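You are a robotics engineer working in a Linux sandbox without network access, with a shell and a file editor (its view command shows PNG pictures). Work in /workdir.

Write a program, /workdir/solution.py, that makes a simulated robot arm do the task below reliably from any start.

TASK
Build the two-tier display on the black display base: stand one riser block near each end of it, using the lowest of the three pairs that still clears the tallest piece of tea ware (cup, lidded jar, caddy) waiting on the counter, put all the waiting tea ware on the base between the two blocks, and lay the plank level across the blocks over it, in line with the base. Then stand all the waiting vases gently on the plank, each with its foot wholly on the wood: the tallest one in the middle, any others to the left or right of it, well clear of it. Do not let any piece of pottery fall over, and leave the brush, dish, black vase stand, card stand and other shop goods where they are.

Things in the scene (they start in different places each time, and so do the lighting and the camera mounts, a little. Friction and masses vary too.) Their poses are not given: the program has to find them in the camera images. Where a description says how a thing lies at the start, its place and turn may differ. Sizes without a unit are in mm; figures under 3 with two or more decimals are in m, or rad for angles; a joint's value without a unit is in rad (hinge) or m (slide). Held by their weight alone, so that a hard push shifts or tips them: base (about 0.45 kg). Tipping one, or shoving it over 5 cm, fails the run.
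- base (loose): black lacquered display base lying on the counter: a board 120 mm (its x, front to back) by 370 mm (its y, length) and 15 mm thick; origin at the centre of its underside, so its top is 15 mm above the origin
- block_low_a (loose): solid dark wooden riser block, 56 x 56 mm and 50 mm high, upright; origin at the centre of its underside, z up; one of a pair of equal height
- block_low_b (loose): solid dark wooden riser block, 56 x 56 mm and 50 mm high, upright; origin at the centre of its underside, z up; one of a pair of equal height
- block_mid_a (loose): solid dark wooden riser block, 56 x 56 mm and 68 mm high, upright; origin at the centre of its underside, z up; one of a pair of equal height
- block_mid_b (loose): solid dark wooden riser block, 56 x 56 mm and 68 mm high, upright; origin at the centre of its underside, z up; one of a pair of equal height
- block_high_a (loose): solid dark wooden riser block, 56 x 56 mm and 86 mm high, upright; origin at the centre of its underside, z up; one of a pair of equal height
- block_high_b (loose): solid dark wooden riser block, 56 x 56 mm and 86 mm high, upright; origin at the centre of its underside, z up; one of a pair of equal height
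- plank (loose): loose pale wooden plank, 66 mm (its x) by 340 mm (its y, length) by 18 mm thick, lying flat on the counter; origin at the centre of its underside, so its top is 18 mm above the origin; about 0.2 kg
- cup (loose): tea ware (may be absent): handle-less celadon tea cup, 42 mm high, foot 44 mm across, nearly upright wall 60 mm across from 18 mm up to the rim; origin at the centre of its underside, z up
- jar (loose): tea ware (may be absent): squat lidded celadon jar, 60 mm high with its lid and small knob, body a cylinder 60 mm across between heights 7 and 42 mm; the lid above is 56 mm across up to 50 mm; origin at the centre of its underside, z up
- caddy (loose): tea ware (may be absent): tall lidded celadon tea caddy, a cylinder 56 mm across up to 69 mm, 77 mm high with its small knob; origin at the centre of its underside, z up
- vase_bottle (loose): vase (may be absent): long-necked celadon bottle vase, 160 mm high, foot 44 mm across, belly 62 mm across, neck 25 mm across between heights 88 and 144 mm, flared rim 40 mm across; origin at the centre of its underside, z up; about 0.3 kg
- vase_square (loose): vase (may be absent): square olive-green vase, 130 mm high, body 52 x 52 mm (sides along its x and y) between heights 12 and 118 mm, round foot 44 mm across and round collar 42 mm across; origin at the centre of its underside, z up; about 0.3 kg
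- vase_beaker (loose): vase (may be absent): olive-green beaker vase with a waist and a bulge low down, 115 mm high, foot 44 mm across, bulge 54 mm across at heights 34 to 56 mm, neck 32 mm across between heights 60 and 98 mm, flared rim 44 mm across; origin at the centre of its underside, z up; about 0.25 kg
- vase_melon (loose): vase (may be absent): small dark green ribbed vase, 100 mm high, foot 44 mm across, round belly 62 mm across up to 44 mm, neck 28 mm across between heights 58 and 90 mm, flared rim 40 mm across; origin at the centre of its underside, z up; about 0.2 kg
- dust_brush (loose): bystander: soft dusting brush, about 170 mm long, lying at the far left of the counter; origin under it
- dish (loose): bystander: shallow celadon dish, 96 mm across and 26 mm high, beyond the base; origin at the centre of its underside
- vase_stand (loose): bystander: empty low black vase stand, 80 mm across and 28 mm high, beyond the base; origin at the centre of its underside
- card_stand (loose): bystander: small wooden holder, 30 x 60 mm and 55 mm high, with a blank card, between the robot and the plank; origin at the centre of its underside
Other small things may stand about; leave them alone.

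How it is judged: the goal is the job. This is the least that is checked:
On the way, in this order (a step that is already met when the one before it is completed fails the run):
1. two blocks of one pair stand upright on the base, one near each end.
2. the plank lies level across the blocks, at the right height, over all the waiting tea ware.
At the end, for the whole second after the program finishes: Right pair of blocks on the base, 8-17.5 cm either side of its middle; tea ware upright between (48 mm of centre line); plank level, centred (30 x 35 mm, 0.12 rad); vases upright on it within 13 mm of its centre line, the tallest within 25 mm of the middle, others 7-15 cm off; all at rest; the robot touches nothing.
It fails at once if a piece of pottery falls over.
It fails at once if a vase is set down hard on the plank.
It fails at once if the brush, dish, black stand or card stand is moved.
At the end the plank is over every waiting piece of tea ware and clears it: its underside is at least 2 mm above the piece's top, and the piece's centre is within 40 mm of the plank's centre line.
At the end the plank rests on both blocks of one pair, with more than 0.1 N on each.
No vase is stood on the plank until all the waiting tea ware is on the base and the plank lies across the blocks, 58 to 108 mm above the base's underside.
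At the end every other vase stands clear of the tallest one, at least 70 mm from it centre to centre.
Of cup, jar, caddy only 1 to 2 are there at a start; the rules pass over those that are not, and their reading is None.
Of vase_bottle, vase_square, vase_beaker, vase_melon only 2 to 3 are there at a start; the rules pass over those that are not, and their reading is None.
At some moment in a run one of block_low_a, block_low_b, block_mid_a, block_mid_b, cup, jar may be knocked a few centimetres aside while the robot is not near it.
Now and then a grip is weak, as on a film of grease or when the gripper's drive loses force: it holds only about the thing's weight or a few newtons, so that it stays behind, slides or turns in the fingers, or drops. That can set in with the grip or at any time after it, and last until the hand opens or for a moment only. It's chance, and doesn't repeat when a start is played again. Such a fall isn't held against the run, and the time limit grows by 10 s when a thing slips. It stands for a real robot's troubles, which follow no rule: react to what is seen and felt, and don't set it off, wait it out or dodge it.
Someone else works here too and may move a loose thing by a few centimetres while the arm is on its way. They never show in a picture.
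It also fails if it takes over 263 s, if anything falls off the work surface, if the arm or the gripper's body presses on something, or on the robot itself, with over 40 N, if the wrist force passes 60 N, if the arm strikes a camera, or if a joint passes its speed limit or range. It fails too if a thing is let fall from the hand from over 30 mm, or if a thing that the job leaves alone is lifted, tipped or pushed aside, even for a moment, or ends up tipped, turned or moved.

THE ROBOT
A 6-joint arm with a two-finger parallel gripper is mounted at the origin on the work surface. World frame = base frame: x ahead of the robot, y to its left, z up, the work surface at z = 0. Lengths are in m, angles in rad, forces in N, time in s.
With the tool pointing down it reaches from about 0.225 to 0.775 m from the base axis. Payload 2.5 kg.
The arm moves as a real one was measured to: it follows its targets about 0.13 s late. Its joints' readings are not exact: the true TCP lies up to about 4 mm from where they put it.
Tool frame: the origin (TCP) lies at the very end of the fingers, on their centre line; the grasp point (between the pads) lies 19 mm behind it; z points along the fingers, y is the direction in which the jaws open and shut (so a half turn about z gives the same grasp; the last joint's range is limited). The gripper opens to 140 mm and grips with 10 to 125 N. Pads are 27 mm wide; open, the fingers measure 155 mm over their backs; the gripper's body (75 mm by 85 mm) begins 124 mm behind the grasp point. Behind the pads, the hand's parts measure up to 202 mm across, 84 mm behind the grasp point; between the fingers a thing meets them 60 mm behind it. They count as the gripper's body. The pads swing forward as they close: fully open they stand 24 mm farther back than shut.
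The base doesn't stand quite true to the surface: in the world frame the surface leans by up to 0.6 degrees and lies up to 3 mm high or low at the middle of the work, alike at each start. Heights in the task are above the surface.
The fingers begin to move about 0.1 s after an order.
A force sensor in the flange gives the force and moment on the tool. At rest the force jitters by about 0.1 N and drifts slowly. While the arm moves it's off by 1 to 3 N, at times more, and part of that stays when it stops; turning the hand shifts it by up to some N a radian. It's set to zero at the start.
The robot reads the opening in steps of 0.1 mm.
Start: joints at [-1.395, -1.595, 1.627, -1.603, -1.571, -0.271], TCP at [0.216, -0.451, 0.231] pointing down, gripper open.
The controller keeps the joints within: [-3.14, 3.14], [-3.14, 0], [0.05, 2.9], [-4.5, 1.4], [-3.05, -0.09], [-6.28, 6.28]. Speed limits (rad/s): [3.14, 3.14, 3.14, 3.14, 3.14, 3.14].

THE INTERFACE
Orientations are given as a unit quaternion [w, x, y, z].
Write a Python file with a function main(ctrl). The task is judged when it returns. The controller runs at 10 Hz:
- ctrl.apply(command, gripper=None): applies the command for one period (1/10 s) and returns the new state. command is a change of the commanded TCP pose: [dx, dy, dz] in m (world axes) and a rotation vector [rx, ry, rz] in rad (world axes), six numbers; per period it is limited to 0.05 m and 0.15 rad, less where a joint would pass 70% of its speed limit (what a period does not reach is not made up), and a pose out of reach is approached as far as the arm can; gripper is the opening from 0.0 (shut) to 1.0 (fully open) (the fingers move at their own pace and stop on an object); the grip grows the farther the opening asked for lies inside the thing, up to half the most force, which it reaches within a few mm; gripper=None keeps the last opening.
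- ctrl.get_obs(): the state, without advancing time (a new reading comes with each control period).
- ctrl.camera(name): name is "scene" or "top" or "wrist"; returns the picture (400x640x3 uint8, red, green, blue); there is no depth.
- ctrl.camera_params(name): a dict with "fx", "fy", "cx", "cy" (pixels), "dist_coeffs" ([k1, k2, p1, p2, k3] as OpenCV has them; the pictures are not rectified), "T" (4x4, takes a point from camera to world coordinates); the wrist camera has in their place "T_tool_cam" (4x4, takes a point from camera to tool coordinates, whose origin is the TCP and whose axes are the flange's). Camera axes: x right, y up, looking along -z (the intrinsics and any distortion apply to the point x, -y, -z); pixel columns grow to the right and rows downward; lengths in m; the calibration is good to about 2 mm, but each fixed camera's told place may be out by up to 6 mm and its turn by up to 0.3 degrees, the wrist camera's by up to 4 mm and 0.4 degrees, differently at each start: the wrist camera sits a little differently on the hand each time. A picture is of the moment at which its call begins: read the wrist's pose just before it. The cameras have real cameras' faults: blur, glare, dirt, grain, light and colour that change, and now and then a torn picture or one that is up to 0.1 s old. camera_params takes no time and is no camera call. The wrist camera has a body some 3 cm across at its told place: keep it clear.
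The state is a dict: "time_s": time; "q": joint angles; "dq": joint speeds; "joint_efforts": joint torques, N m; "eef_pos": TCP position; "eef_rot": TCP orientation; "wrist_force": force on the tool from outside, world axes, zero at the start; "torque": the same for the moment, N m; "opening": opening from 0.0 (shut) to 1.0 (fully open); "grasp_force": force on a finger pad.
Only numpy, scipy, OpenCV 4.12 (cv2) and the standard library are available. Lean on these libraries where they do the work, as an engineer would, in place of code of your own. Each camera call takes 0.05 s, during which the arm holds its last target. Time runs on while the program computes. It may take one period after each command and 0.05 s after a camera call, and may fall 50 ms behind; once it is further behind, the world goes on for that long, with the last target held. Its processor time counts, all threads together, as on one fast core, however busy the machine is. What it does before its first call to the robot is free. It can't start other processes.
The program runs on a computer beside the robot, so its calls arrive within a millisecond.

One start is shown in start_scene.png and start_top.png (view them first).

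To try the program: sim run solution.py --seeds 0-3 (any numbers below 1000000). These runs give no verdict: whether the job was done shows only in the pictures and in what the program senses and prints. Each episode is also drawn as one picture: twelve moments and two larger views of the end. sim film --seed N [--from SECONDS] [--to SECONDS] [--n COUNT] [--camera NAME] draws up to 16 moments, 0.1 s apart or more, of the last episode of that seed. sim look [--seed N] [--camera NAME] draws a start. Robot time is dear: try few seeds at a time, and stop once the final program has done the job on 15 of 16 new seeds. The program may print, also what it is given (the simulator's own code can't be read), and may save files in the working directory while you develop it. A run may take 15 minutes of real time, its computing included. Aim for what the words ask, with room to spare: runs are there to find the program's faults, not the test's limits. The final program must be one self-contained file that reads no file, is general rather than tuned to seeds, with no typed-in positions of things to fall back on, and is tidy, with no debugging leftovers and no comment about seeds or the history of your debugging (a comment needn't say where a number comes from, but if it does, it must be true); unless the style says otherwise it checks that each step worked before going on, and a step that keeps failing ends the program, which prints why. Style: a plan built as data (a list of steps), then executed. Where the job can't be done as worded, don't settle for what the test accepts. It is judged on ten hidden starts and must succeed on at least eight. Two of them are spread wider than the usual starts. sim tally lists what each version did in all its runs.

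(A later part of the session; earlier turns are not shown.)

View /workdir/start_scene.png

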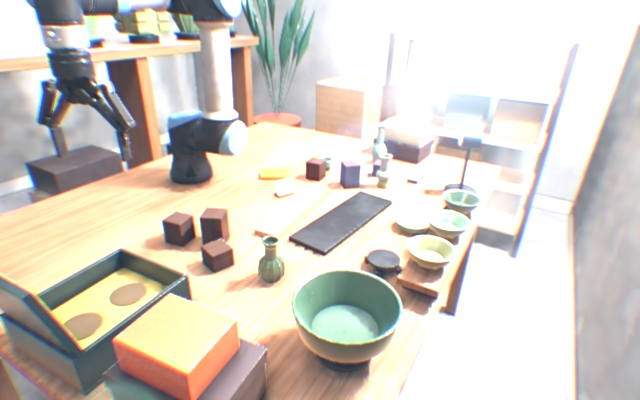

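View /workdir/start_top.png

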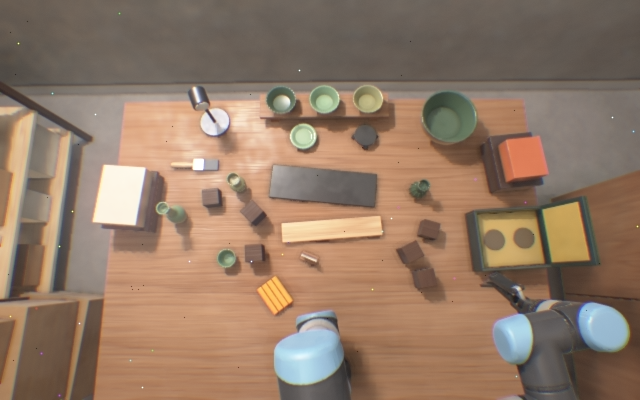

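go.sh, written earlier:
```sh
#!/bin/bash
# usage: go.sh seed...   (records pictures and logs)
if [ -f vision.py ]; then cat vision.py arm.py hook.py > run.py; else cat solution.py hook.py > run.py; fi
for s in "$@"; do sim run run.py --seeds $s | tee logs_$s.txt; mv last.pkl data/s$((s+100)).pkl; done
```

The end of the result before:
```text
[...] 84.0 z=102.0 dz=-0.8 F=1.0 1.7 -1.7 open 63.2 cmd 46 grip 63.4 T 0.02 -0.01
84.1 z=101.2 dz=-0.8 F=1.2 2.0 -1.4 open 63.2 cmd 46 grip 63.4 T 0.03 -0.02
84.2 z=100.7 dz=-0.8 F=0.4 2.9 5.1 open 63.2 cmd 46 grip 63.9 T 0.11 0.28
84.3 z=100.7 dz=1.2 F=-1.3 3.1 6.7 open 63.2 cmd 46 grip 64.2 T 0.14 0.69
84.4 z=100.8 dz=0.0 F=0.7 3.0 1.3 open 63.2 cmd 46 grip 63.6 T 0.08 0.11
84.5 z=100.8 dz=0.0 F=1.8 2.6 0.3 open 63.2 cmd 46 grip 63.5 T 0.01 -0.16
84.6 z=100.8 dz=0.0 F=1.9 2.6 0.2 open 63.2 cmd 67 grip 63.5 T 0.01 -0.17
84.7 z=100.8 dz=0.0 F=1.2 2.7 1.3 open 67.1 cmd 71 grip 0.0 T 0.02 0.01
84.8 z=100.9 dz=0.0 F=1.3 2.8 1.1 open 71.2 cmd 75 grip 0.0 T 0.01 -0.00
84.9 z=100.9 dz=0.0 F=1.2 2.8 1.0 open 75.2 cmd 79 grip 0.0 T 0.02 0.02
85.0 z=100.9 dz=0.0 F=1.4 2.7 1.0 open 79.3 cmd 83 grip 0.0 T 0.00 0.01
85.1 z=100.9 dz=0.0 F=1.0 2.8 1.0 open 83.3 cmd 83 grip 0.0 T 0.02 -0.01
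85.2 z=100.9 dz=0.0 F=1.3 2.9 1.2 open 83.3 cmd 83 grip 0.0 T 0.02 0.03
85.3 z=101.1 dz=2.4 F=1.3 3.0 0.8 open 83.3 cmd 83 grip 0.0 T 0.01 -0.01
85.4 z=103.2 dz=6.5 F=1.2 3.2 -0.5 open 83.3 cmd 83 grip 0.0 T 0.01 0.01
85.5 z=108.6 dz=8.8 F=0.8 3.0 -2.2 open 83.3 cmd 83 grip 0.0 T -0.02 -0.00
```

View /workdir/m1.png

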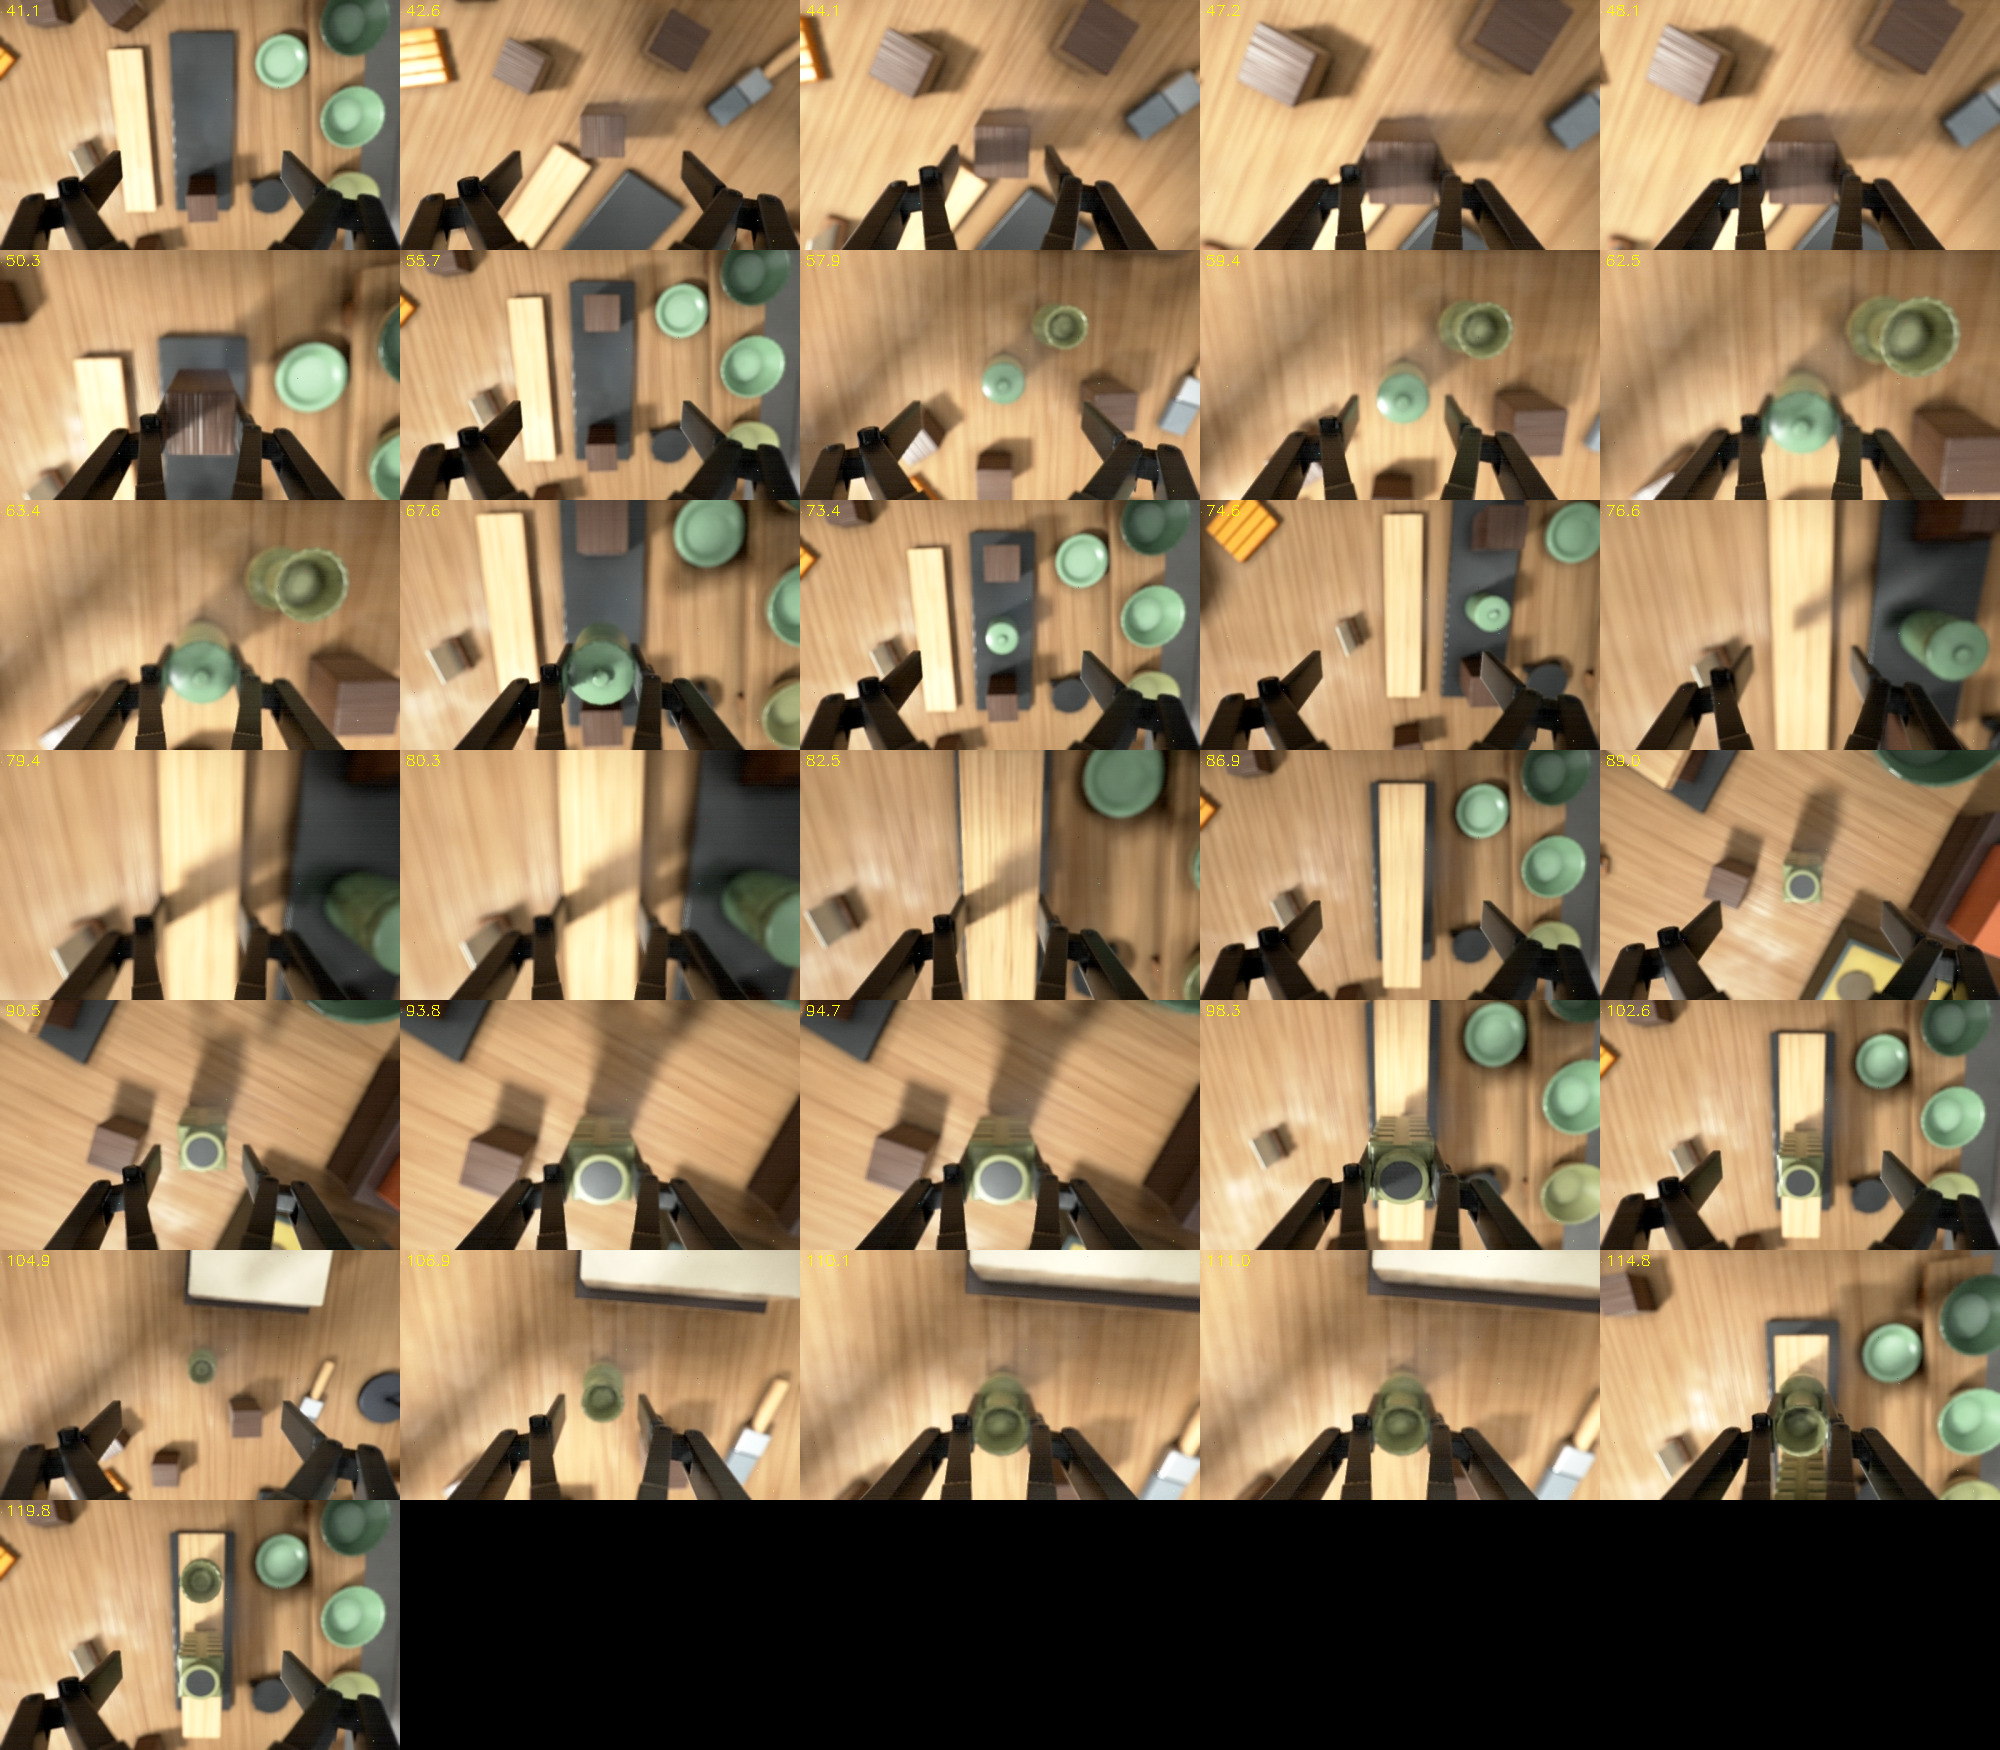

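```bash
cd /workdir; sed -i 's/^FAST, CARRY, NEAR, TOUCH = .*/FAST, CARRY, NEAR, TOUCH = 0.40, 0.25, 0.025, 0.007  # speeds, m\/s/' arm.py; ./go.sh 7 10 1 4 | grep -v "reloc.* 0\.[3-9]. \[ *-\?[0-3]\.[0-9 ] *-\?[0-3]\.[0-9 ]*\]" | sed 's/np.float64//g'
```

```text
seed 7: ran (163.22 s, 5.97 s of it while the program computed)
  peaks (forces smoothed over 0.04 s; joint_speed as a share of its limit): {'wrist_N': 14.37, 'joint_speed': 0.45}; upsets: ['block_mid_a knocked at 42.7 s']
  printed:
    [ 0.623  1.716  2.843  0.779  3.178  4.015 -2.245 -2.057  0.664]
    Thing(kind='base', xy=array([0.622, 0.05 ]), yaw=(0.04461308673537534), level=0.0, score=(0.56566054801961))
    Thing(kind='plank', xy=array([0.484, 0.013]), yaw=(0.01340881430717289), level=0.0, score=(0.6180177620008678))
    Thing(kind='block_low', xy=array([0.574, 0.404]), yaw=(0.9225079317945286), level=0.0, score=(0.581544805636348))
    Thing(kind='block_mid', xy=array([0.453, 0.376]), yaw=(0.884254552118386), level=0.0, score=(0.5406006280558995))
    Thing(kind='block_high', xy=array([0.389, 0.229]), yaw=(0.3182446892691745), level=0.0, score=(0.5465652391483709))
    Thing(kind='block_mid', xy=array([ 0.383, -0.246]), yaw=(1.3962288534046363), level=0.0, score=(0.5070530068653861))
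    Thing(kind='block_low', xy=array([0.3  , 0.327]), yaw=(0.7735587871363876), level=0.0, score=(0.4434963619780938))
    Thing(kind='block_high', xy=array([ 0.309, -0.321]), yaw=(1.2683305731003203), level=0.0, score=(0.42445400676025147))
    Thing(kind='jar', xy=array([ 0.481, -0.311]), yaw=(0.0), level=0.0, score=(0.6095647847885585))
    Thing(kind='vase_square', xy=array([0.438, 0.479]), yaw=(1.425721475880371), level=0.0, score=(0.6067800076657631))
    Thing(kind='cup', xy=array([ 0.415, -0.391]), yaw=(0.0), level=0.0, score=(0.5150082338415923))
    Thing(kind='vase_beaker', xy=array([ 0.586, -0.356]), yaw=(0.0), level=0.0, score=(0.5097490961910772))
    Thing(kind='vase_melon', xy=array([0.573, 0.294]), yaw=(0.0), level=0.0, score=(0.4656346249320852))
    26.8 block_mid onto base at -128 mm
       grasp yaw -1.78 open 80 room 29
       closed 54.6 grip 62 [ 0.532 -0.616  7.922]
         slide 0 0.22 at0 0.22 open 54.6 grip 62 fz 8.1
         slide -6 0.16 at0 0.14 open 54.6 grip 62 fz -2.1
         slide -6 0.28 at0 0.16 open 54.6 grip 62 fz -1.1
       down True 2.2 [ 0.346 -0.563  0.406]
         reloc block_mid 0.47 [-47.2 -22. ] 0.046
    43.2 block_mid onto base at +128 mm
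       grasp yaw -0.69 open 80 room 22
       closed 54.5 grip 64 [-0.574  0.783  4.58 ]
         slide -6 0.27 at0 0.18 open 54.5 grip 64 fz 4.7
         slide -4 0.27 at0 0.23 open 54.5 grip 63 fz -1.7
         slide 2 0.50 at0 0.46 open 54.5 grip 63 fz -1.9
       down True 1.3 [ 1.241 -0.52  -0.199]
    60.6 cup onto base at -42 mm
       grasp yaw -1.57 open 84 room 20
       closed 57.5 grip 62 [-0.34  -0.488  6.596]
         slide -2 0.33 at0 0.33 open 57.5 grip 62 fz 6.5
         slide -2 0.32 at0 0.32 open 57.3 grip 63 fz -0.8
         slide -2 0.43 at0 0.39 open 57.3 grip 63 fz -1.0
       down True 1.9 [ 0.454 -0.938  0.552]
    78.3 jar onto base at +42 mm
       grasp yaw -1.31 open 84 room 28
       closed 57.5 grip 63 [-0.381 -0.29   5.538]
         slide 0 0.38 at0 0.38 open 57.5 grip 63 fz 5.9
         slide 2 0.36 at0 0.36 open 57.5 grip 63 fz -2.3
         slide 0 0.45 at0 0.45 open 57.5 grip 63 fz -1.8
       down True 1.4 [ 0.054 -1.027  1.016]
    96.3 plank onto block_mid at +0 mm
       grasp yaw -1.56 open 90 room 27
       closed 63.3 grip 62 [-1.367  0.26  12.396]
         slide -2 0.44 at0 0.39 open 63.3 grip 62 fz 12.3
         slide -2 0.45 at0 0.44 open 63.2 grip 63 fz -2.3
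         slide -4 0.57 at0 0.46 open 63.2 grip 63 fz -2.6
       down True 1.6 [ 0.223 -0.738 -0.949]
         reloc block_mid 0.00 [0. 0.] 0.000
         reloc block_mid 0.29 [-0.6 -0.2] 0.054
         reloc jar 0.00 [0. 0.] 0.000
         reloc cup 0.00 [0. 0.] 0.000
    110.3 vase_square onto plank at +0 mm
       grasp yaw -0.14 open 76 room 87
       closed 50.6 grip 63 [-1.114  0.544  2.333]
         slide 0 0.60 at0 0.60 open 50.6 grip 63 fz 2.5
         slide 0 0.60 at0 0.60 open 50.6 grip 63 fz -4.1
         slide 0 0.50 at0 0.50 open 50.6 grip 63 fz -3.7
       down True 1.3 [-0.881 -1.065 -0.391]
         reloc block_mid 0.00 [0. 0.] 0.000
         reloc block_mid 0.29 [ 0.1 -0. ] 0.044
         reloc jar 0.00 [0. 0.] 0.000
         reloc cup 0.00 [0. 0.] 0.000
    127.5 vase_beaker onto plank at -108 mm
       grasp yaw -1.57 open 68 room 1000
       closed 39.3 grip 61 [-0.476 -0.967  1.98 ]
         slide -6 0.34 at0 0.33 open 39.3 grip 61 fz 1.9
         slide 0 0.36 at0 0.36 open 39.3 grip 61 fz -2.3
         slide 8 0.38 at0 0.38 open 39.3 grip 61 fz -1.9
       down True 0.3 [-0.976 -0.643  0.673]
         reloc plank 0.56 [51.8  3.8] 0.021
         reloc block_mid 0.00 [0. 0.] 0.000
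         reloc jar 0.00 [0. 0.] 0.000
         reloc vase_square 0.19 [ 0.6 -0.3] 0.002
         reloc cup 0.49 [-4.3 -0.1] 0.000
         reloc vase_beaker 0.40 [-7.4 38.1] -0.039
    144.2 vase_melon onto plank at +108 mm
       grasp yaw -1.57 open 64 room 46
       closed 33.7 grip 98 [ 0.377 -1.185 10.613]
         slide -2 0.37 at0 0.34 open 33.7 grip 98 fz 10.5
         slide -2 0.35 at0 0.27 open 33.7 grip 97 fz -3.3
         slide -2 0.42 at0 0.39 open 33.7 grip 97 fz -2.5
         reloc plank 0.39 [ 6.2 20.1] 0.000
       down False -8.3 [ 0.053 -0.981 -1.715]
         reloc plank 0.59 [ -5.4 -19.3] -0.013
         reloc block_mid 0.00 [0. 0.] 0.000
         reloc jar 0.00 [0. 0.] 0.000
         reloc vase_square 0.24 [-1.7  0.7] 0.046
         reloc cup 0.33 [-21.6 -13.8] -0.042
         reloc vase_melon 0.11 [ 23.9 -71. ] -0.060
    end t=161.9
seed 7 drawn, picture: /workdir/pics/film_16_7.png
1 run
seed 10: stopped at 105.74 s: the force at the wrist passed 60 N (105.74 s, 5.44 s of it while the program computed)
  peaks (forces smoothed over 0.04 s; joint_speed as a share of its limit): {'wrist_N': 60.12, 'joint_speed': 0.58}; upsets: ['block_mid_a knocked at 15.7 s']
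  printed:
    [ 2.816  2.926  0.402 -2.468  0.822  1.363 -3.95  -1.627  3.072]
    Thing(kind='base', xy=array([0.61 , 0.006]), yaw=(0.03086438226036803), level=0.0, score=(0.6272229691049687))
    Thing(kind='plank', xy=array([ 0.478, -0.018]), yaw=(0.02626372836466806), level=0.0, score=(0.5663892028351318))
    Thing(kind='block_low', xy=array([0.388, 0.419]), yaw=(1.1093230460846524), level=0.0, score=(0.6102473924873694))
    Thing(kind='block_mid', xy=array([ 0.428, -0.352]), yaw=(1.0133148322687546), level=0.0, score=(0.5266969071418126))
    Thing(kind='block_mid', xy=array([ 0.472, -0.257]), yaw=(-0.03647515430196478), level=0.0, score=(0.5253692696295708))
    Thing(kind='block_low', xy=array([0.536, 0.358]), yaw=(0.21561067294548183), level=0.0, score=(0.5010221486320738))
    Thing(kind='block_high', xy=array([ 0.375, -0.237]), yaw=(1.4657888597186166), level=0.0, score=(0.4990003073907599))
    Thing(kind='block_high', xy=array([0.284, 0.323]), yaw=(0.7958819018841515), level=0.0, score=(0.5266240801316089))
    Thing(kind='jar', xy=array([ 0.296, -0.316]), yaw=(0.0), level=0.0, score=(0.6300079625848486))
    Thing(kind='vase_square', xy=array([0.506, 0.496]), yaw=(0.3837368197625233), level=0.0, score=(0.5398220805073934))
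    Thing(kind='jar', xy=array([0.421, 0.237]), yaw=(0.0), level=0.0, score=(0.5335068958510737))
    Thing(kind='vase_melon', xy=array([0.625, 0.311]), yaw=(0.0), level=0.0, score=(0.49709586319898313))
    26.9 block_mid onto base at -128 mm
         reloc block_mid 0.41 [42.5 -8.7] 0.007
       grasp yaw -2.12 open 80 room 30
       closed 54.6 grip 64 [0.552 0.245 4.376]
         slide 2 0.26 at0 0.23 open 54.6 grip 64 fz 4.4
         slide 0 0.24 at0 0.24 open 54.6 grip 64 fz -1.7
         slide -4 0.45 at0 0.36 open 54.6 grip 64 fz -2.3
       down True 0.7 [ 0.281  0.086 -0.749]
    44.8 block_mid onto base at +128 mm
       grasp yaw -0.03 open 80 room 22
       closed 54.6 grip 63 [-0.14  -1.871  3.979]
         slide 0 0.35 at0 0.35 open 54.6 grip 63 fz 4.0
         slide 0 0.32 at0 0.32 open 54.6 grip 63 fz -2.3
         slide 2 0.56 at0 0.52 open 54.6 grip 63 fz -1.2
       down True 0.8 [0.132 1.061 0.369]
    63.6 jar onto base at -42 mm
       grasp yaw -1.57 open 84 room 30
       closed 58.7 grip 29 [ 0.616 -0.007  2.815]
         slide 0 0.50 at0 0.50 open 58.7 grip 28 fz 3.0
         slide 0 0.48 at0 0.48 open 58.7 grip 28 fz -2.1
         slide 0 0.48 at0 0.48 open 58.7 grip 28 fz -2.3
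       down True 1.9 [-0.255  1.12  -2.146]
    81.7 jar onto base at +42 mm
       grasp yaw -1.57 open 84 room 60
       closed 59.2 grip 18 [ 0.478 -0.395  1.196]
         slide -4 0.28 at0 0.24 open 59.2 grip 18 fz 0.9
         slide -4 0.34 at0 0.28 open 59.2 grip 18 fz -1.7
         slide 0 0.29 at0 0.29 open 59.2 grip 18 fz -1.0
       down True 1.6 [ 0.949  0.982 -0.61 ]
    98.6 plank onto block_mid at +0 mm
       grasp yaw -1.55 open 90 room 19
       resync [-2.081  0.285 -1.802]
       closed 63.4 grip 70 [ 3.829  4.934 43.872]
       resync [-1.797  0.394 -1.565]
seed 10 drawn, picture: /workdir/pics/film_17_10.png
1 run
seed 1: ran (131.86 s, 5.21 s of it while the program computed)
  peaks (forces smoothed over 0.04 s; joint_speed as a share of its limit): {'wrist_N': 56.88, 'joint_speed': 0.57}; upsets: ['block_mid_a knocked at 38.7 s']
  printed:
    [ 1.778  3.356  2.685 -1.315  3.108  3.036 -3.988  1.086  1.496]
    Thing(kind='base', xy=array([ 0.658, -0.049]), yaw=(-0.002731204603044768), level=0.0, score=(0.6405731883788282))
    Thing(kind='plank', xy=array([0.504, 0.048]), yaw=(-0.09161566860553627), level=0.0, score=(0.5560064324998614))
    Thing(kind='block_mid', xy=array([0.524, 0.421]), yaw=(0.6141504410285881), level=0.0, score=(0.6201296380550129))
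    Thing(kind='block_low', xy=array([0.414, 0.33 ]), yaw=(0.5957425683164772), level=0.0, score=(0.6249802316591635))
    Thing(kind='block_low', xy=array([ 0.512, -0.217]), yaw=(1.4394153187214218), level=0.0, score=(0.5724306010021267))
    Thing(kind='block_mid', xy=array([ 0.412, -0.314]), yaw=(1.3114384375079429), level=0.0, score=(0.5904571771339278))
    Thing(kind='block_high', xy=array([0.414, 0.147]), yaw=(0.0900459293292508), level=0.0, score=(0.5415542442686708))
    Thing(kind='block_high', xy=array([ 0.518, -0.354]), yaw=(1.2379126730640286), level=0.0, score=(0.51479106718641))
    Thing(kind='jar', xy=array([0.367, 0.236]), yaw=(0.0), level=0.0, score=(0.5621435429082781))
    Thing(kind='vase_melon', xy=array([ 0.608, -0.295]), yaw=(0.0), level=0.0, score=(0.4662000496361837))
    Thing(kind='vase_bottle', xy=array([0.39 , 0.471]), yaw=(0.0), level=0.0, score=(0.4370227271320437))
    23.9 block_mid onto base at -128 mm
       grasp yaw -0.28 open 80 room 39
       closed 54.6 grip 63 [2.368 3.559 4.34 ]
         slide 2 0.26 at0 0.25 open 54.6 grip 63 fz 4.4
         slide 0 0.29 at0 0.29 open 54.6 grip 63 fz -2.0
         slide -4 0.44 at0 0.37 open 54.6 grip 63 fz -1.3
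       down True 1.7 [-0.133 -0.46  -0.532]
    41.4 block_mid onto base at +128 mm
         reloc block_mid 0.53 [-40.2  58.3] 0.007
       grasp yaw 0.61 open 80 room 25
       closed 54.9 grip 62 [0.949 5.74  4.021]
         slide 2 0.36 at0 0.33 open 54.9 grip 62 fz 3.7
         slide 2 0.34 at0 0.24 open 54.9 grip 62 fz -1.9
         slide 2 0.47 at0 0.34 open 54.9 grip 62 fz -2.3
       down True 1.1 [-2.936  6.83  -0.604]
    63.2 jar onto base at +0 mm
       grasp yaw 1.31 open 84 room 19
       closed 57.6 grip 62 [-3.502  6.478  8.792]
         slide 0 0.24 at0 0.24 open 57.6 grip 62 fz 8.5
         slide 0 0.26 at0 0.26 open 57.5 grip 63 fz -2.1
         slide -2 0.42 at0 0.29 open 57.5 grip 63 fz -0.6
       down True 1.8 [-3.009  6.792 -0.413]
    80.9 plank onto block_mid at +0 mm
       grasp yaw 1.48 open 90 room 34
       resync [-2.302  0.344 -1.93 ]
       closed 63.4 grip 67 [ 4.255  7.154 40.637]
       resync [-1.986  0.353 -1.639]
         slide -6 0.28 at0 0.15 open 63.4 grip 70 fz 56.1
       resync [ 4.395 -0.729  3.763]
         slide -6 0.34 at0 0.15 open 63.2 grip 63 fz -2.3
         slide -4 0.60 at0 0.41 open 63.2 grip 63 fz -2.6
       down True 2.1 [-2.608  6.114 -0.698]
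         reloc block_mid 0.22 [57.7 17.8] -0.076
         reloc block_mid 0.23 [-65.1  21.7] 0.006
         reloc jar 0.00 [0. 0.] 0.000
    96.8 vase_bottle onto plank at +0 mm
       grasp yaw 1.57 open 64 room 89
       closed 34.3 grip 61 [-2.092  7.164  1.977]
         slide 0 0.46 at0 0.46 open 34.3 grip 61 fz 2.0
         slide 0 0.48 at0 0.48 open 34.3 grip 61 fz -4.2
         slide -4 0.47 at0 0.41 open 34.3 grip 61 fz -2.7
       down True 1.5 [-2.589  7.119 -1.543]
         reloc block_mid 0.24 [58.3 17.7] -0.101
         reloc block_mid 0.00 [0. 0.] 0.000
         reloc jar 0.34 [ 23.1 -50.8] -0.008
    114.9 vase_melon onto plank at -108 mm
         reloc block_mid 0.27 [-61.6 -27.7] 0.005
       grasp yaw 1.57 open 64 room 25
       closed 34.1 grip 61 [-3.661  7.745  6.716]
         slide -2 0.32 at0 0.31 open 34.1 grip 61 fz 6.5
         slide -2 0.31 at0 0.26 open 34.0 grip 61 fz -2.3
         slide -6 0.34 at0 0.27 open 34.0 grip 61 fz -2.8
       down True 0.5 [-2.319  7.137 -0.368]
         reloc block_mid 0.24 [58.4 18.2] -0.083
         reloc block_mid 0.00 [0. 0.] 0.000
         reloc vase_melon 0.11 [22.4 46. ] -0.005
    end t=130.5
seed 1 drawn, picture: /workdir/pics/film_18_1.png
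1 run
seed 4: ran (130.8 s, 5.0 s of it while the program computed)
  peaks (forces smoothed over 0.04 s; joint_speed as a share of its limit): {'wrist_N': 58.16, 'joint_speed': 0.5}
  printed:
    [-0.327  0.437 -0.628 -1.787  1.645  3.52  -3.695 -1.741  0.72 ]
    Thing(kind='base', xy=array([0.655, 0.059]), yaw=(0.013708399187555731), level=0.0, score=(0.6185819725735845))
    Thing(kind='plank', xy=array([0.493, 0.009]), yaw=(0.08581005550883058), level=0.0, score=(0.6389019006547814))
    Thing(kind='block_mid', xy=array([ 0.432, -0.241]), yaw=(0.06984906424471705), level=0.0, score=(0.5679740735741283))
    Thing(kind='block_high', xy=array([ 0.577, -0.379]), yaw=(0.5531497039302342), level=0.0, score=(0.490407964950851))
    Thing(kind='block_high', xy=array([0.414, 0.347]), yaw=(0.5549523427373868), level=0.0, score=(0.509667391152395))
    Thing(kind='block_low', xy=array([0.423, 0.249]), yaw=(0.4977478066407791), level=0.0, score=(0.5026637054863906))
    Thing(kind='block_mid', xy=array([0.306, 0.302]), yaw=(1.2084807060449152), level=0.0, score=(0.5090652656718307))
    Thing(kind='block_low', xy=array([0.348, 0.422]), yaw=(1.345627108306976), level=0.0, score=(0.5036286696732324))
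    Thing(kind='jar', xy=array([ 0.412, -0.424]), yaw=(0.0), level=0.0, score=(0.6404446554677425))
    Thing(kind='vase_square', xy=array([0.491, 0.504]), yaw=(-0.04823343633582653), level=0.0, score=(0.5892697235657725))
    Thing(kind='vase_beaker', xy=array([ 0.633, -0.271]), yaw=(0.0), level=0.0, score=(0.5460203143019488))
    25.1 block_mid onto base at -128 mm
       grasp yaw -1.49 open 80 room 59
       closed 54.5 grip 64 [-0.35   1.076  4.797]
         slide 2 0.31 at0 0.29 open 54.5 grip 64 fz 4.7
         slide 0 0.23 at0 0.23 open 54.5 grip 63 fz -3.0
         slide -2 0.47 at0 0.46 open 55.5 grip 21 fz -1.8
       down True 1.6 [-0.038  0.871 -1.65 ]
    41.0 block_mid onto base at +128 mm
       grasp yaw -0.37 open 80 room 25
       closed 54.5 grip 63 [ 1.696 -0.94   6.077]
         slide -6 0.14 at0 0.12 open 54.5 grip 63 fz 6.1
         slide -4 0.17 at0 0.16 open 54.5 grip 62 fz -2.0
         slide -6 0.43 at0 0.23 open 54.5 grip 62 fz -1.7
       down True 2.8 [0.163 1.93  0.374]
    58.5 jar onto base at +0 mm
       grasp yaw -1.57 open 84 room 1000
       closed 57.5 grip 63 [0.795 1.96  6.13 ]
         slide 2 0.37 at0 0.31 open 57.5 grip 63 fz 6.1
         slide 2 0.33 at0 0.32 open 57.5 grip 63 fz -1.9
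         slide -4 0.42 at0 0.34 open 57.5 grip 63 fz -1.5
       down True 2.1 [ 0.85   1.763 -0.43 ]
    78.1 plank onto block_mid at +0 mm
       grasp yaw -1.48 open 90 room 40
       resync [-1.91   0.115 -1.724]
       closed 63.4 grip 67 [ 2.107  6.212 41.848]
       resync [-1.645  0.215 -1.442]
         slide -6 0.44 at0 0.32 open 63.4 grip 70 fz 57.8
       resync [ 3.69  -0.328  3.388]
         slide -4 0.44 at0 0.33 open 63.2 grip 63 fz -2.8
         slide -4 0.47 at0 0.43 open 63.2 grip 63 fz -1.9
       down True 2.4 [ 0.236  1.855 -1.526]
         reloc block_mid 0.00 [0. 0.] 0.000
         reloc block_mid 0.00 [0. 0.] 0.000
         reloc jar 0.00 [0. 0.] 0.000
    93.7 vase_square onto plank at +0 mm
       grasp yaw 1.52 open 76 room 75
       closed 50.6 grip 64 [5.514 2.408 2.345]
         slide 0 0.50 at0 0.50 open 50.6 grip 64 fz 2.3
         slide 0 0.51 at0 0.51 open 50.6 grip 64 fz -3.7
         slide 0 0.54 at0 0.54 open 50.6 grip 64 fz -3.9
       down True 1.1 [ 5.607  2.104 -2.753]
         reloc block_mid 0.00 [0. 0.] 0.000
         reloc block_mid 0.00 [0. 0.] 0.000
         reloc jar 0.00 [0. 0.] 0.000
    113.1 vase_beaker onto plank at -108 mm
       grasp yaw 1.57 open 68 room 46
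       closed 39.3 grip 62 [4.994 2.915 1.866]
         slide 0 0.41 at0 0.41 open 39.3 grip 62 fz 1.8
         slide 0 0.41 at0 0.41 open 39.3 grip 61 fz -4.3
         slide -2 0.32 at0 0.25 open 39.3 grip 62 fz -2.7
         reloc plank 0.00 [0. 0.] 0.000
       down True 0.4 [ 6.408  2.185 -1.825]
         reloc block_mid 0.00 [0. 0.] 0.000
         reloc block_mid 0.00 [0. 0.] 0.000
         reloc jar 0.00 [0. 0.] 0.000
         reloc vase_beaker 0.00 [0. 0.] 0.000
    end t=129.4
seed 4 drawn, picture: /workdir/pics/film_19_4.png
1 run
mv: cannot stat 'last.pkl': No such file or directory
```

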